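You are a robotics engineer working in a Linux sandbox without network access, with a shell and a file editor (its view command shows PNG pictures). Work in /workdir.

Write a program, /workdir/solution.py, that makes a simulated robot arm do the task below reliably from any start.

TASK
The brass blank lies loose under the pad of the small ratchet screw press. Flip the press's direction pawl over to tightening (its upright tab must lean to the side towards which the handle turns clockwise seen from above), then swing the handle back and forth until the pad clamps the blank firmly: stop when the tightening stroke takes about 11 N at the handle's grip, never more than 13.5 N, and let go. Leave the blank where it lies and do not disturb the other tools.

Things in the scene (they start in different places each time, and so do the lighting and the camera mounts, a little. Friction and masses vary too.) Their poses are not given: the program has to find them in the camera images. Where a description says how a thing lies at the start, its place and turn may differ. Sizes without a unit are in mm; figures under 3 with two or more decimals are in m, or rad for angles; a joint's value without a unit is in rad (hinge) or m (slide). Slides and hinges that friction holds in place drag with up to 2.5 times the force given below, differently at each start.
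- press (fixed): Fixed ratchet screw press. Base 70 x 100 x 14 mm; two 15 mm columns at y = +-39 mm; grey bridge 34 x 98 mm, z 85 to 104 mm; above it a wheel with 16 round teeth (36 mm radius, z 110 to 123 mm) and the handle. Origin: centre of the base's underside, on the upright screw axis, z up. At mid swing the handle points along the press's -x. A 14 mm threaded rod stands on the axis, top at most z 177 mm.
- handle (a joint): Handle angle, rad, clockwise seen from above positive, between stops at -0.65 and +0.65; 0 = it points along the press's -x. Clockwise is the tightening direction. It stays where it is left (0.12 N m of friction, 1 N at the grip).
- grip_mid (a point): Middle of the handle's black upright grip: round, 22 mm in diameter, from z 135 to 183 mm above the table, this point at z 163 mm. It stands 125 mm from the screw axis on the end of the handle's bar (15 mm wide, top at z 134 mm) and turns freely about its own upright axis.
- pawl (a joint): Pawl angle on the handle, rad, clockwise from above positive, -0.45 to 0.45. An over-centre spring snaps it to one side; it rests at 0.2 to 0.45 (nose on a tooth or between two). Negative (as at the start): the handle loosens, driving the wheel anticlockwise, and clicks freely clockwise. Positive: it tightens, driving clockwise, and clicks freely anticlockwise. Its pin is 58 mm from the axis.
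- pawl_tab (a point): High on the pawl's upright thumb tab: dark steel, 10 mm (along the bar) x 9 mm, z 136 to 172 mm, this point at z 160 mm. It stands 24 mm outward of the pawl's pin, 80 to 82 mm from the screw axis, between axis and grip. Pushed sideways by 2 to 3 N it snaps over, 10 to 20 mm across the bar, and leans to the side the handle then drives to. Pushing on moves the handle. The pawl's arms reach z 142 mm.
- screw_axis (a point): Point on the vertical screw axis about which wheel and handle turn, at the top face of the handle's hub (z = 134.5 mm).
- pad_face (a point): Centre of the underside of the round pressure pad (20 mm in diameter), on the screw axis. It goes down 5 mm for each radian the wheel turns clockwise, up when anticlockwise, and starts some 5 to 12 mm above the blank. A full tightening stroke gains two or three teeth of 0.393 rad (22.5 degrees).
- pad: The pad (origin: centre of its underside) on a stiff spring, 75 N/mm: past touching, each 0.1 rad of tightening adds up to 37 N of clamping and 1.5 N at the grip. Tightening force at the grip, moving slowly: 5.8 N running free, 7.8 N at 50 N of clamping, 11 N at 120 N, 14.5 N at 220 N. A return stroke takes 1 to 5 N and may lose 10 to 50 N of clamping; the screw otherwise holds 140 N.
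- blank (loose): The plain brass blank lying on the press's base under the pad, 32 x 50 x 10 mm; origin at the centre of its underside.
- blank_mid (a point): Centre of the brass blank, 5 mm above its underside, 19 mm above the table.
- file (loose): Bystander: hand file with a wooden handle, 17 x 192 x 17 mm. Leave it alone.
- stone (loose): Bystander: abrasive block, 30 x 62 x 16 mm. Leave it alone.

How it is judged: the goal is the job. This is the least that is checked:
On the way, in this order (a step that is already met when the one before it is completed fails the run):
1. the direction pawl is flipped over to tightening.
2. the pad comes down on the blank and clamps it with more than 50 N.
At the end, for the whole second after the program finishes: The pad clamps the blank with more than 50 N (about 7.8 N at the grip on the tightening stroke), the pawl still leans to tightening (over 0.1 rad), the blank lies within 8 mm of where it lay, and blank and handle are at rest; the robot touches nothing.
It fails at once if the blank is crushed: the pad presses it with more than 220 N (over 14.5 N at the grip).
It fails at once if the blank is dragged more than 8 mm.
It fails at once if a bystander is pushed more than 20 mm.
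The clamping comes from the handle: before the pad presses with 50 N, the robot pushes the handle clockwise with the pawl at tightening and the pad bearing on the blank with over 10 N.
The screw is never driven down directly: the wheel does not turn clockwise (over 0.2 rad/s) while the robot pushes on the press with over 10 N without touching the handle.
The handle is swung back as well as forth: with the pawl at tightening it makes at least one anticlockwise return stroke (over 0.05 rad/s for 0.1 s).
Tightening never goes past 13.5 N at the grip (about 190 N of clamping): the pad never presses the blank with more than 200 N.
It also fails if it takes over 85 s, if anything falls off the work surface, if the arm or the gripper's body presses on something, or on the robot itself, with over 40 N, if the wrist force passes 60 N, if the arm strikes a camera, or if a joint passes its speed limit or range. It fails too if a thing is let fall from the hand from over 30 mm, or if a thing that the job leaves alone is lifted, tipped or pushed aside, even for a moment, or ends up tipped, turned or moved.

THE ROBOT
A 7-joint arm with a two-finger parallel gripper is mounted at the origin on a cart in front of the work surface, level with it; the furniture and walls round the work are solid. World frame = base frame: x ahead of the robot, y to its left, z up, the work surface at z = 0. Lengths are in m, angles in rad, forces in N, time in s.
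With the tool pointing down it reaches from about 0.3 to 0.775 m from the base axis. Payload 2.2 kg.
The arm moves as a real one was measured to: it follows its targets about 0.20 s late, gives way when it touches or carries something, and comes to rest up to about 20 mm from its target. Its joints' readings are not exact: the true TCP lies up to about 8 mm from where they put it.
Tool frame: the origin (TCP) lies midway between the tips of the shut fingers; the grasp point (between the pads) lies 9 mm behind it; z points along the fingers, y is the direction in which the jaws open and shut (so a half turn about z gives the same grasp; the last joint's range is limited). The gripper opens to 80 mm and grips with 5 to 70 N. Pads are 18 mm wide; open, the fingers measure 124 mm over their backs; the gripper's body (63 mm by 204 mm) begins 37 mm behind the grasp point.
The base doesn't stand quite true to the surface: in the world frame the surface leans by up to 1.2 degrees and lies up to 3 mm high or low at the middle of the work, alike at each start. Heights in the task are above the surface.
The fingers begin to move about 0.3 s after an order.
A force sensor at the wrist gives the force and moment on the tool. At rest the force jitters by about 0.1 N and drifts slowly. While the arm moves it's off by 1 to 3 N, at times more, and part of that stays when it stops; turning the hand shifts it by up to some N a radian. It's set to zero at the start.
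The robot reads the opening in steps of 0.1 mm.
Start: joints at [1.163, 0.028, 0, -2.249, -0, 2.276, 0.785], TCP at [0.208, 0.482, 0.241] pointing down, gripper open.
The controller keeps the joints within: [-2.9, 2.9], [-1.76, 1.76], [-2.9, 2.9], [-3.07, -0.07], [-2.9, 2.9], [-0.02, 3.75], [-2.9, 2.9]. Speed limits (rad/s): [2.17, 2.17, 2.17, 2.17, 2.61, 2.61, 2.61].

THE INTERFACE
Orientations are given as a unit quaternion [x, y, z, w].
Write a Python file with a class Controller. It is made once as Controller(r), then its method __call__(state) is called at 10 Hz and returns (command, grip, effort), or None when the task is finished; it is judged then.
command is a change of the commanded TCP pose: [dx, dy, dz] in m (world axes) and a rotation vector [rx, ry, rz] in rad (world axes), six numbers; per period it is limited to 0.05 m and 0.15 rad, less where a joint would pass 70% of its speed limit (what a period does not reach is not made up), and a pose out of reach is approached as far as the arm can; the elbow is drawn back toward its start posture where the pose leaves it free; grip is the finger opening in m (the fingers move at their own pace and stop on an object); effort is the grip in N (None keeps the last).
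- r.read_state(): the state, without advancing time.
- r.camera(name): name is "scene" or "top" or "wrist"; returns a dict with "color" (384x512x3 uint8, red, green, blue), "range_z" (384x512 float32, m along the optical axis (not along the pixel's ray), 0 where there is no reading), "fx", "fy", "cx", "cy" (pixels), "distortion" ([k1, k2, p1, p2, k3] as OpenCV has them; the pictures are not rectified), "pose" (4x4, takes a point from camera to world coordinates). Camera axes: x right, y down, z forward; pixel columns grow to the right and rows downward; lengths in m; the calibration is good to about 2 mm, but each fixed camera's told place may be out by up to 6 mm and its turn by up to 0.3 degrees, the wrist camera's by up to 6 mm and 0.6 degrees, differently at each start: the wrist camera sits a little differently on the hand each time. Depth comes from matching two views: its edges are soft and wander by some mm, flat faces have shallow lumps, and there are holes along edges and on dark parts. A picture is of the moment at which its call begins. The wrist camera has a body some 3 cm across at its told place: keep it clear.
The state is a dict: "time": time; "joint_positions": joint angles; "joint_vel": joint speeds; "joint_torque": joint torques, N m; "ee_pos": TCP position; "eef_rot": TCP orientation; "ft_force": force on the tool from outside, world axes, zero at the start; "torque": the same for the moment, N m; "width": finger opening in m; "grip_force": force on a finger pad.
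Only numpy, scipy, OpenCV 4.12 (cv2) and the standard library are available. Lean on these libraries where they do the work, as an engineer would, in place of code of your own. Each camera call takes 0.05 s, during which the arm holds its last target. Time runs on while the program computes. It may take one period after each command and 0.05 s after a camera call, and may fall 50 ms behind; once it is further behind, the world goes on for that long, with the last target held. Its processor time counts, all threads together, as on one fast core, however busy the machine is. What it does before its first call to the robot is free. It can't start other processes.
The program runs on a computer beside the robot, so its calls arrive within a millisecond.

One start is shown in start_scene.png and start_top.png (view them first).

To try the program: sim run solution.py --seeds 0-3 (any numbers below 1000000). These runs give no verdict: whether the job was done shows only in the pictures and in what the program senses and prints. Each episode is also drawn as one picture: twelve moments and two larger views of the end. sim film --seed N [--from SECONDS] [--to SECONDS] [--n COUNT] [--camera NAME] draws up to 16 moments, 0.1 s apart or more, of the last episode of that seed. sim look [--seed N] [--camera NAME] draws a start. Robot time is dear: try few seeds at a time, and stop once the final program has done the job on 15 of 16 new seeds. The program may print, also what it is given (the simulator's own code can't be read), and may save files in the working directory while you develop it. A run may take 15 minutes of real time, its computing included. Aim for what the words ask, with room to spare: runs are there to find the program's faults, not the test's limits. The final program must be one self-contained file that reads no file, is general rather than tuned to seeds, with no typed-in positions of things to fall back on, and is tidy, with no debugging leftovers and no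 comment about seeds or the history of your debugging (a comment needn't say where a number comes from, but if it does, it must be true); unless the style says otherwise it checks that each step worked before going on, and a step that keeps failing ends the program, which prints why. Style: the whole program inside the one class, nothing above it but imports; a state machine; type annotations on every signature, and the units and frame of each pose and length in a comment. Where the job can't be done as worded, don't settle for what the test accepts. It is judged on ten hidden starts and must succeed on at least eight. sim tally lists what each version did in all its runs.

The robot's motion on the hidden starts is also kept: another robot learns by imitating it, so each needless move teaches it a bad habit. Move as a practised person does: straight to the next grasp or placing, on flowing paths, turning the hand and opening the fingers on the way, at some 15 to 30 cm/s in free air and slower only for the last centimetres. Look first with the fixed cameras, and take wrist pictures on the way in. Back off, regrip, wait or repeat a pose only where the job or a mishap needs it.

View /workdir/start_scene.png

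View /workdir/start_top.png

```bash
cd /workdir; ls -la; sim --help; sim run --help; sim look --help; sim film --help; nproc; python3 -c "import matplotlib; print(matplotlib.__version__)"
```

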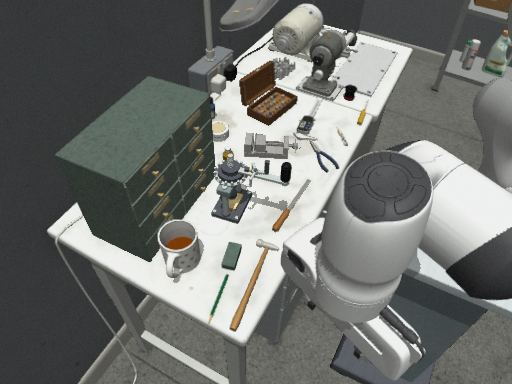

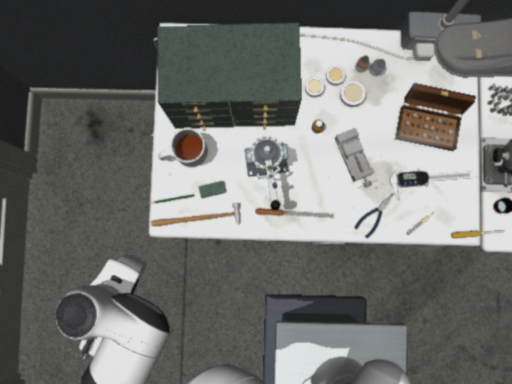

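```text
total 624
drwxr-xr-x  3 agent agent   4096 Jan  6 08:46 .
drwxr-xr-x 23 root  root    4096 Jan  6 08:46 ..
drwxr-xr-x  2 agent agent   4096 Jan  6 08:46 pics
-rw-r--r--  1 agent agent 340661 Jan  1  1970 start_scene.png
-rw-r--r--  1 agent agent 279671 Jan  1  1970 start_top.png
usage: sim [-h] {run,look,film,tally} ...

positional arguments:
  {run,look,film,tally}

options:
  -h, --help            show this help message and exit
usage: sim run [-h] [--seeds SEEDS] [--film] program

positional arguments:
  program

options:
  -h, --help     show this help message and exit
  --seeds SEEDS
  --film
usage: sim look [-h] [--seed SEED] [--camera CAMERA]

options:
  -h, --help       show this help message and exit
  --seed SEED
  --camera CAMERA
usage: sim film [-h] [--seed SEED] [--from START] [--to STOP] [--n N]
                [--camera CAMERA]

options:
  -h, --help       show this help message and exit
  --seed SEED
  --from START
  --to STOP
  --n N
  --camera CAMERA
4
Traceback (most recent call last):
  File "<string>", line 1, in <module>
    import matplotlib; print(matplotlib.__version__)
    ^^^^^^^^^^^^^^^^^
ModuleNotFoundError: No module named 'matplotlib'
```

```bash
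cd /workdir; mkdir -p data; cat > cap.py <<'E'
import numpy as np, pickle, time, os
class Controller:
    def __init__(s,r):
        s.r=r
    def __call__(s,st):
        d={n:s.r.camera(n) for n in ("scene","top","wrist")}
        d['st']=st
        k=len(os.listdir('/workdir/data'))
        pickle.dump(d,open(f'/workdir/data/s{k}.pkl','wb'))
        if k==0:
            print(st)
            for n in ("scene","top","wrist"):
                print(n,{a:b for a,b in d[n].items() if a not in('color','range_z')})
        return None
E
sim run cap.py --seeds 0-5; ls data pics; python3 -c "import cv2,scipy,sys;print(cv2.__version__,scipy.__version__,sys.version)"
```

```text
seed 0: ran (1.45 s)
  peaks (forces smoothed over 0.04 s; joint_speed as a share of its limit): {'wrist_N': 0.03, 'joint_speed': 0.0}
seed 1: ran (1.45 s)
  peaks (forces smoothed over 0.04 s; joint_speed as a share of its limit): {'wrist_N': 0.03, 'joint_speed': 0.0}
  printed:
    {'time': 0.0, 'joint_positions': array([ 1.16290300e+00,  3.10085900e-02,  1.03118019e-04, -2.25394087e+00,
            4.40792815e-06,  2.27599001e+00,  7.85393111e-01]), 'joint_vel': array([-0.00059421,  0.00024136,  0.00069089,  0.00118628,  0.0008066 ,
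            0.00072263,  0.00011909]), 'joint_torque': array([ -0.13472809, -30.35762353,  -0.09393757,  21.84970762,
             0.47546493,   2.58582331,   0.05748165]), 'ee_pos': array([0.20721111, 0.47965008, 0.2371402 ]), 'eef_rot': array([ 0.83562934,  0.54927547, -0.00374522,  0.00245788]), 'ft_force': array([0., 0., 0.]), 'torque': array([ 0.00396198, -0.00906484,  0.00268192]), 'grip_force': 0.0, 'width': 0.08047599999999999}
    scene {'fx': 399.1345513842195, 'fy': 399.1345513842195, 'cx': 255.49035042693316, 'cy': 189.4283267500003, 'distortion': array([-0.11277049,  0.        ,  0.        ,  0.        ,  0.        ]), 'pose': array([[-0.87097808, -0.36100199,  0.33327878,  0.20429546],
           [-0.49128764,  0.64791959, -0.58209678,  0.71401533],
           [-0.00579976, -0.67072928, -0.74167958,  0.73511649],
           [ 0.        ,  0.        ,  0.        ,  1.        ]])}
    top {'fx': 586.9468957205205, 'fy': 586.9468957205205, 'cx': 261.59372627942673, 'cy': 192.15029324116364, 'distortion': array([-0.08376837,  0.        ,  0.        ,  0.        ,  0.        ]), 'pose': array([[-1.92355781e-02, -9.95613174e-01,  9.15663726e-02,
             3.21146547e-01],
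           [-9.99812529e-01,  1.93574616e-02,  4.43086253e-04,
             2.04978288e-01],
           [-2.21363505e-03, -9.15406835e-02, -9.95798877e-01,
             1.41864592e+00],
           [ 0.00000000e+00,  0.00000000e+00,  0.00000000e+00,
             1.00000000e+00]])}
    wrist {'fx': 275.4034478814736, 'fy': 275.4034478814736, 'cx': 256.67388413889324, 'cy': 190.17447576297997, 'distortion': array([-0.04530497,  0.        ,  0.        ,  0.        ,  0.        ]), 'pose': array([[ 9.18021833e-01, -3.72409661e-01, -1.36187217e-01,
             2.41737858e-01],
           [-3.96529781e-01, -8.62366238e-01, -3.14783423e-01,
             5.44922906e-01],
           [-2.14870424e-04,  3.42980342e-01, -9.39342557e-01,
             3.27612188e-01],
           [ 0.00000000e+00,  0.00000000e+00,  0.00000000e+00,
             1.00000000e+00]])}
seed 2: ran (1.45 s)
  peaks (forces smoothed over 0.04 s; joint_speed as a share of its limit): {'wrist_N': 0.03, 'joint_speed': 0.0}
seed 3: ran (1.45 s)
  peaks (forces smoothed over 0.04 s; joint_speed as a share of its limit): {'wrist_N': 0.03, 'joint_speed': 0.0}
seed 4: ran (1.45 s)
  peaks (forces smoothed over 0.04 s; joint_speed as a share of its limit): {'wrist_N': 0.03, 'joint_speed': 0.0}
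seed 5: ran (1.45 s)
  peaks (forces smoothed over 0.04 s; joint_speed as a share of its limit): {'wrist_N': 0.03, 'joint_speed': 0.0}
6 run
data:
s0.pkl
s1.pkl
s2.pkl
s3.pkl
s4.pkl
s5.pkl

pics:
4.12.0 1.16.1 3.13.15 (main, Aug  5 2026, 12:25:43) [GCC 15.3.0]
```

```bash
cd /workdir; cat > viz.py <<'E'
import numpy as np, pickle, cv2
def cloud(c):
    h,w=c['range_z'].shape
    u,v=np.meshgrid(np.arange(w),np.arange(h))
    K=np.array([[c['fx'],0,c['cx']],[0,c['fy'],c['cy']],[0,0,1]])
    n=cv2.undistortPoints(np.stack([u,v],-1).reshape(-1,1,2).astype(np.float32),K,c['distortion']).reshape(h,w,2)
    z=c['range_z']
    P=np.dstack([n*z[...,None],z])
    return P@c['pose'][:3,:3].T+c['pose'][:3,3], z>0
def proj(c,P):
    K=np.array([[c['fx'],0,c['cx']],[0,c['fy'],c['cy']],[0,0,1]])
    Q=(np.asarray(P,float).reshape(-1,3)-c['pose'][:3,3])@c['pose'][:3,:3]
    return cv2.projectPoints(Q,np.zeros(3),np.zeros(3),K,c['distortion'])[0].reshape(-1,2)
def hm(P,ok,lo=0,hi=.2):
    im=cv2.applyColorMap(np.clip((P[...,2]-lo)/(hi-lo)*255,0,255).astype(np.uint8),cv2.COLORMAP_TURBO); im[~ok]=0; return im
if __name__=='__main__':
  for n in('top','scene'):
    rows=[]
    for k in range(6):
        d=pickle.load(open(f'data/s{k}.pkl','rb')); c=d[n]
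        P,ok=cloud(c)
        u,v=proj(c,[.5,.2,.08])[0].astype(int); R=75
        cr=lambda im:cv2.resize(im[max(v-R,0):v+R,u-R:u+R],(450,450),interpolation=cv2.INTER_NEAREST)
        rows.append(np.hstack([cr(c['color'][...,::-1]),cr(hm(P,ok))]))
    cv2.imwrite(f'pics/{n}.png',np.vstack([np.hstack(rows[i:i+2]) for i in(0,2,4)]))
E
python3 viz.py
```

View /workdir/pics/top.png

View /workdir/pics/scene.png

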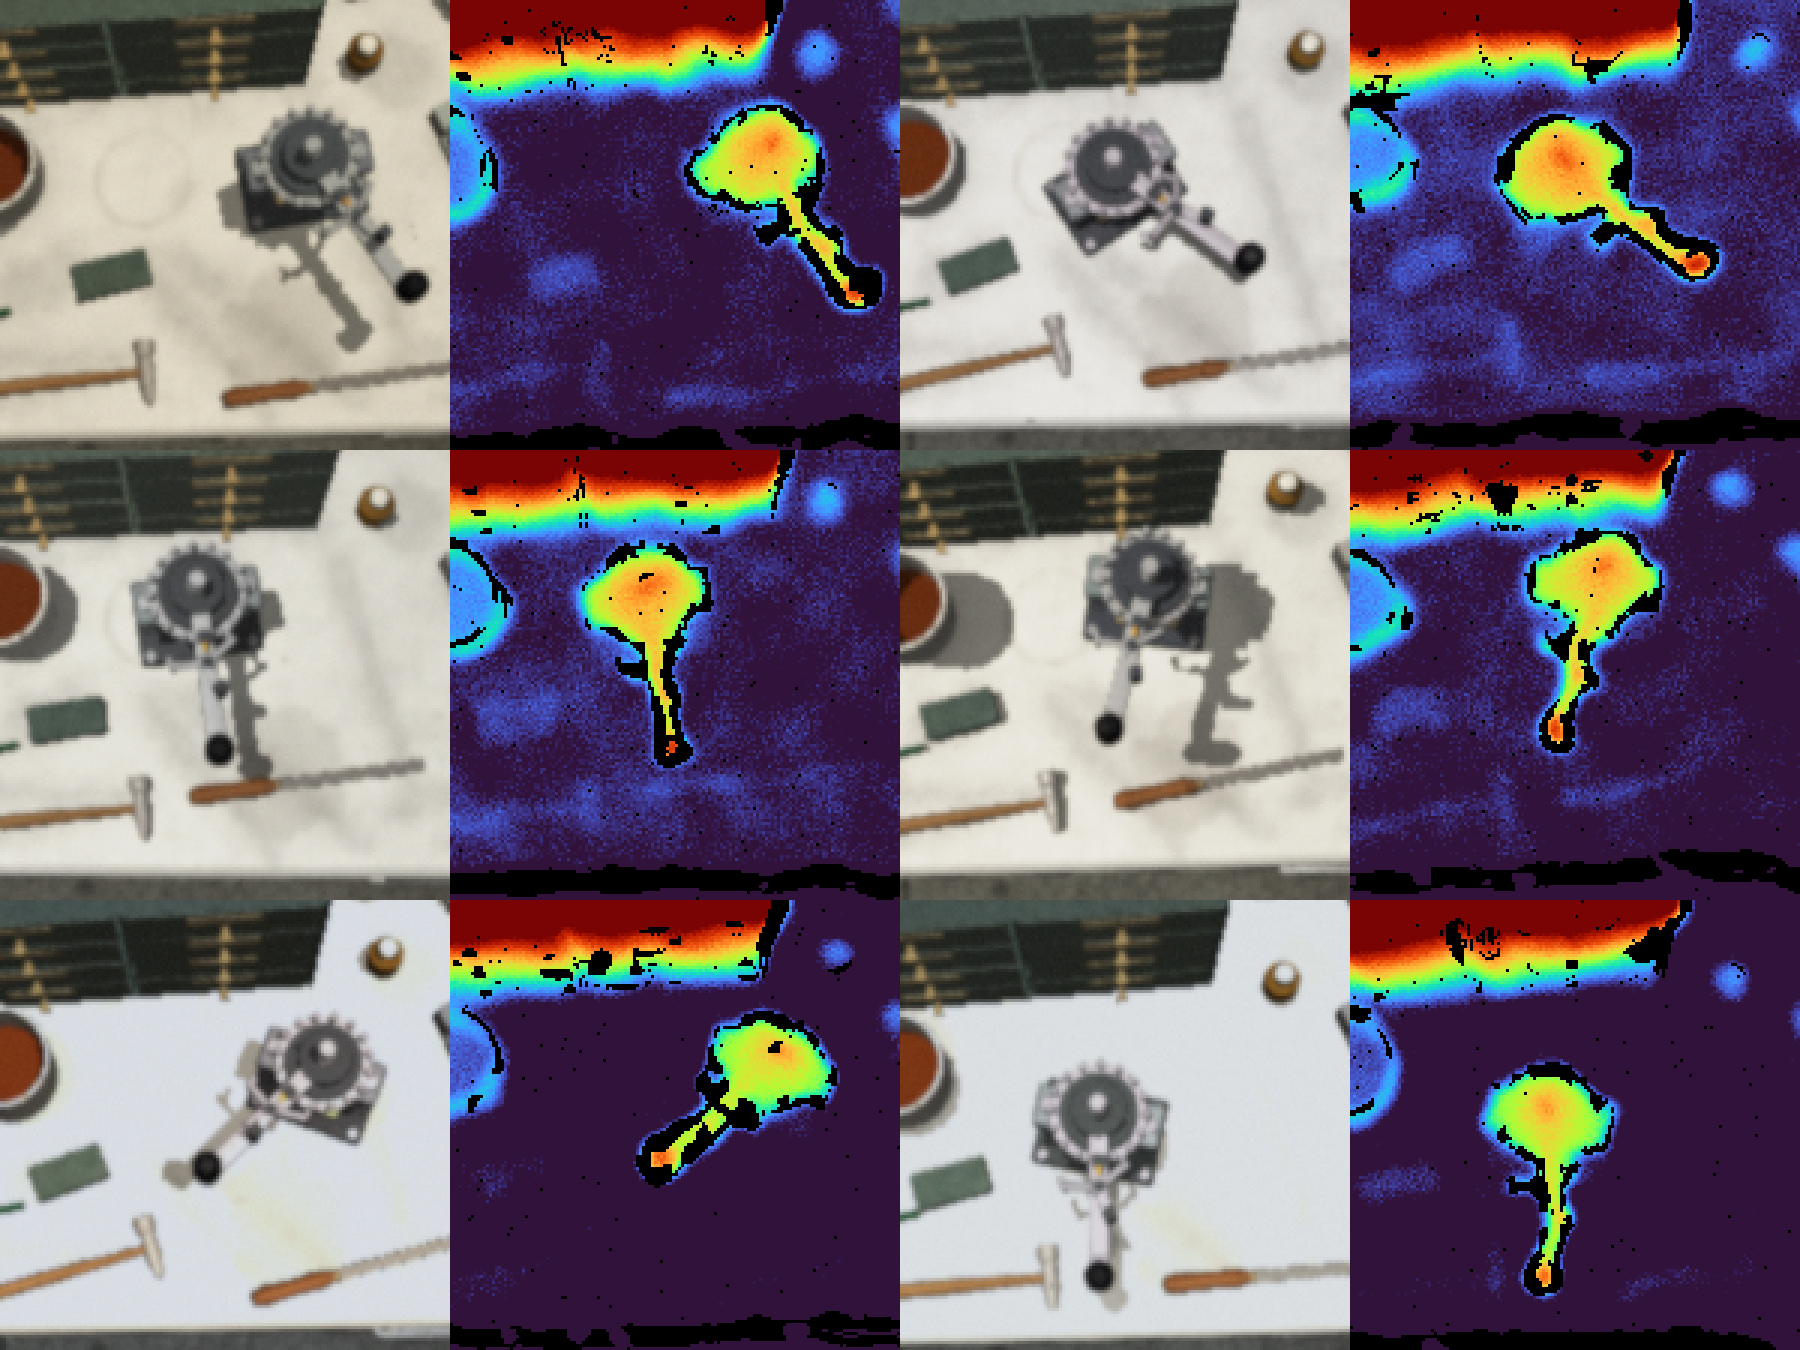

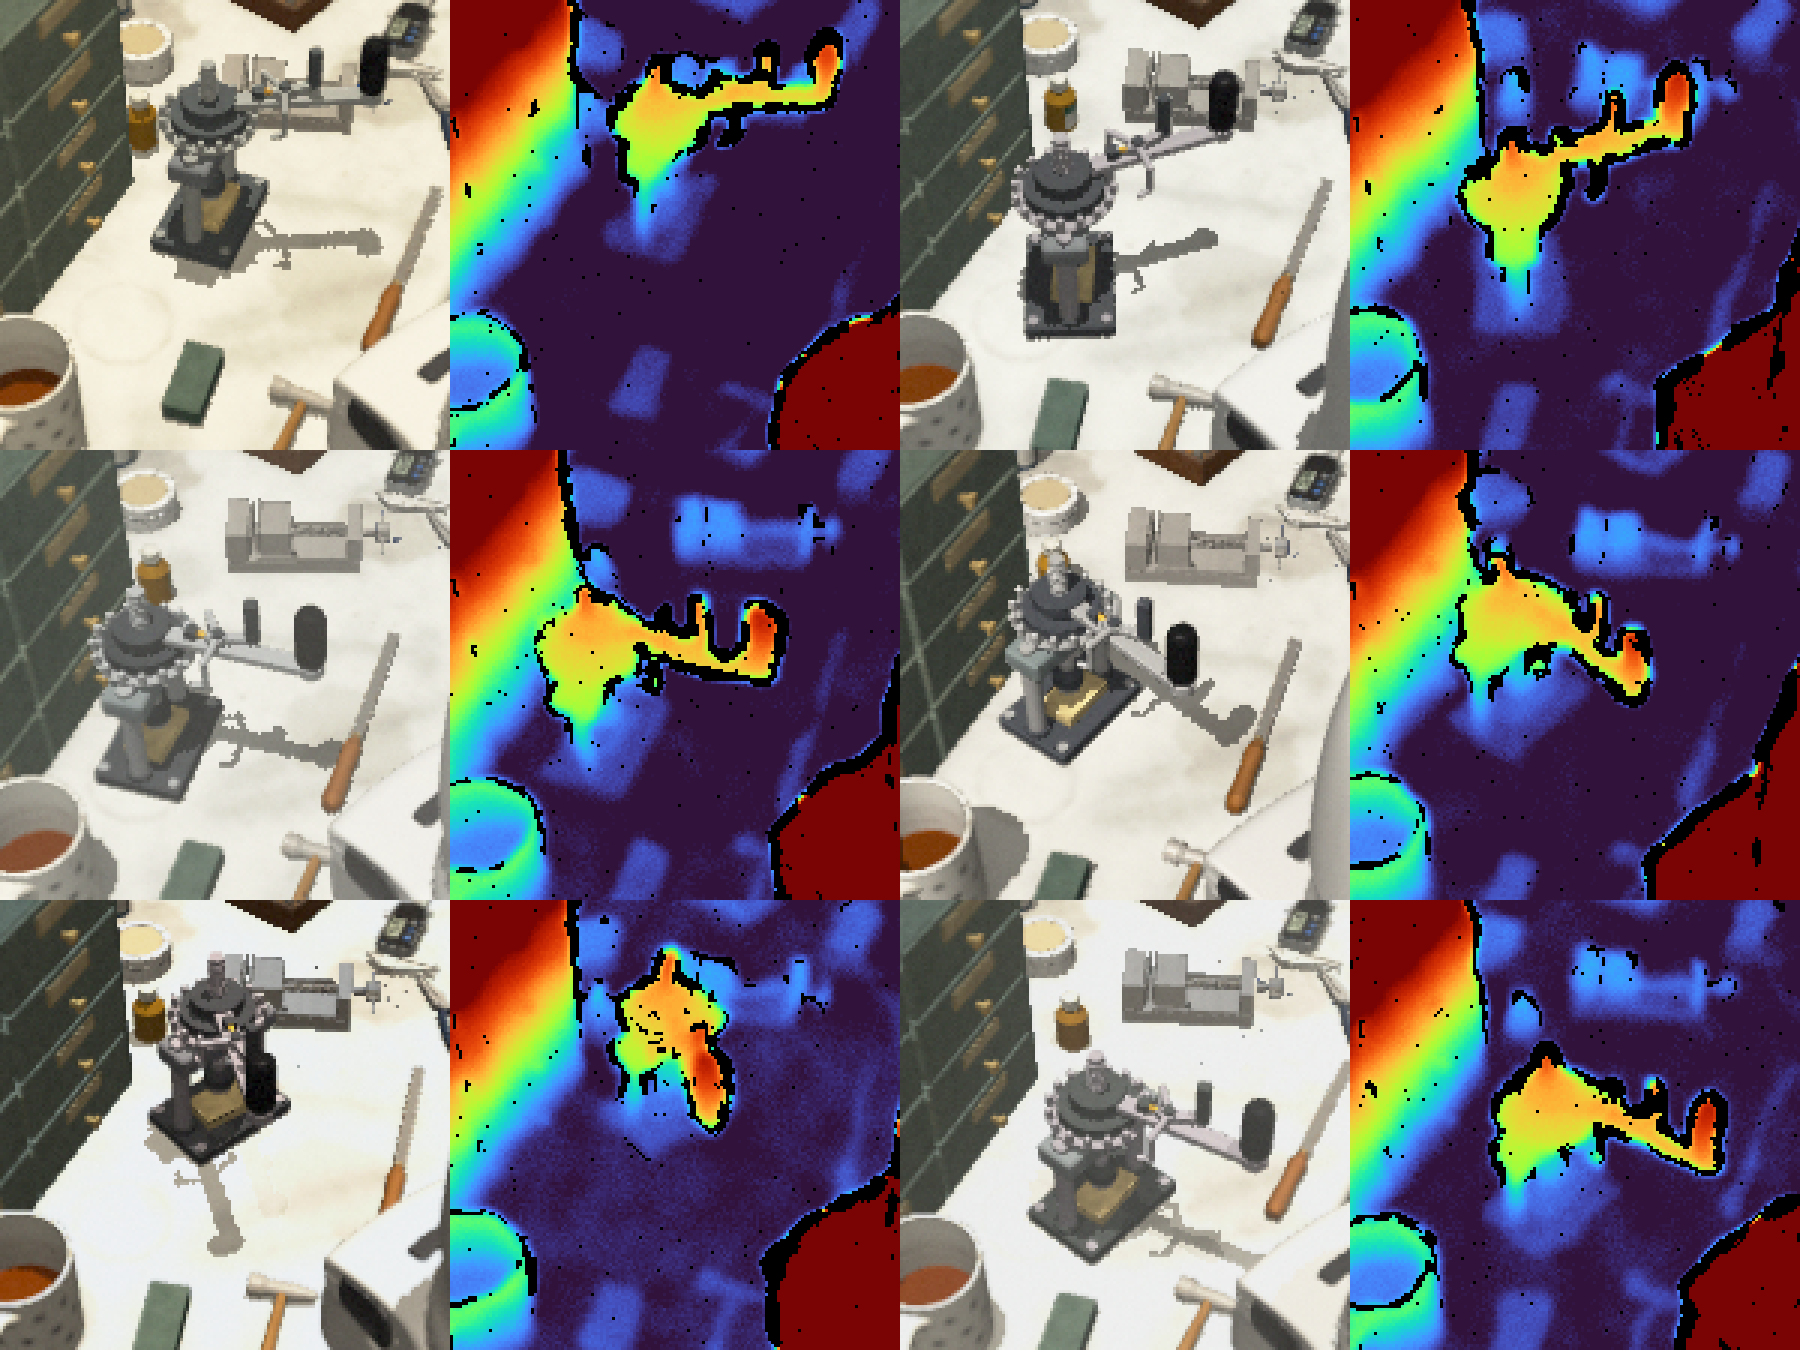

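```bash
cd /workdir; cat > a.py <<'E'
from viz import *
import time
from scipy import ndimage as ni
ims=[]
for k in range(6):
    d=pickle.load(open(f'data/s{k}.pkl','rb'))
    row=[]
    for n in('top','scene'):
        P,ok=cloud(d[n]); Q=P[ok]
        m=(Q[:,0]>.35)&(Q[:,0]<.8)&(Q[:,1]>-.3)&(Q[:,1]<.4)&(abs(Q[:,2])<.02)
        A=np.c_[Q[m,:2]-[.5,.2],np.ones(m.sum())];z=Q[m,2];w=np.ones(len(z),bool)
        for i in range(5):
            p=np.linalg.lstsq(A[w],z[w],rcond=None)[0]; w=abs(A@p-z)<.004
        m=(Q[:,0]>.55)&(Q[:,0]<.8)&(Q[:,1]>.15)&(Q[:,1]<.35)&(Q[:,2]>.2)
        print(k,n,p.round(4),np.percentile(Q[m,0],[1,5]).round(3),np.percentile(Q[m,2],[50,95]).round(3))
        H=np.full((300,300),-1.)
        i=((.85-Q[:,0])/.002).astype(int);j=((.5-Q[:,1])/.002).astype(int);g=(i>=0)&(i<300)&(j>=0)&(j<300)
        np.maximum.at(H,(i[g],j[g]),Q[g,2])
        row.append(hm(H[...,None].repeat(3,2),H>-1,0,.3))
    ims.append(np.vstack(row))
cv2.imwrite('pics/h.png',np.hstack(ims))
E
python3 a.py
```

View /workdir/pics/h.png

```text
0 top [0.0065 0.0097 0.0002] [0.623 0.626] [0.252 0.257]
0 scene [ 0.0043  0.0081 -0.0037] [0.622 0.625] [0.25  0.253]
1 top [0.0064 0.0041 0.0056] [0.623 0.627] [0.257 0.263]
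1 scene [ 0.0037  0.0037 -0.0002] [0.623 0.625] [0.253 0.256]
2 top [0.0051 0.0062 0.0034] [0.626 0.629] [0.256 0.261]
2 scene [-0.0057  0.0089 -0.    ] [0.615 0.619] [0.253 0.256]
3 top [ 0.0091  0.0084 -0.0003] [0.627 0.632] [0.254 0.259]
3 scene [ 0.0038  0.0095 -0.0011] [0.616 0.618] [0.251 0.254]
4 top [ 0.0131  0.0034 -0.0102] [0.624 0.628] [0.244 0.25 ]
4 scene [-0.0007  0.0036  0.0037] [0.623 0.625] [0.256 0.259]
5 top [ 0.0045  0.0048 -0.0098] [0.618 0.624] [0.242 0.247]
5 scene [-0.0003  0.0045  0.0016] [0.62  0.622] [0.254 0.258]
```

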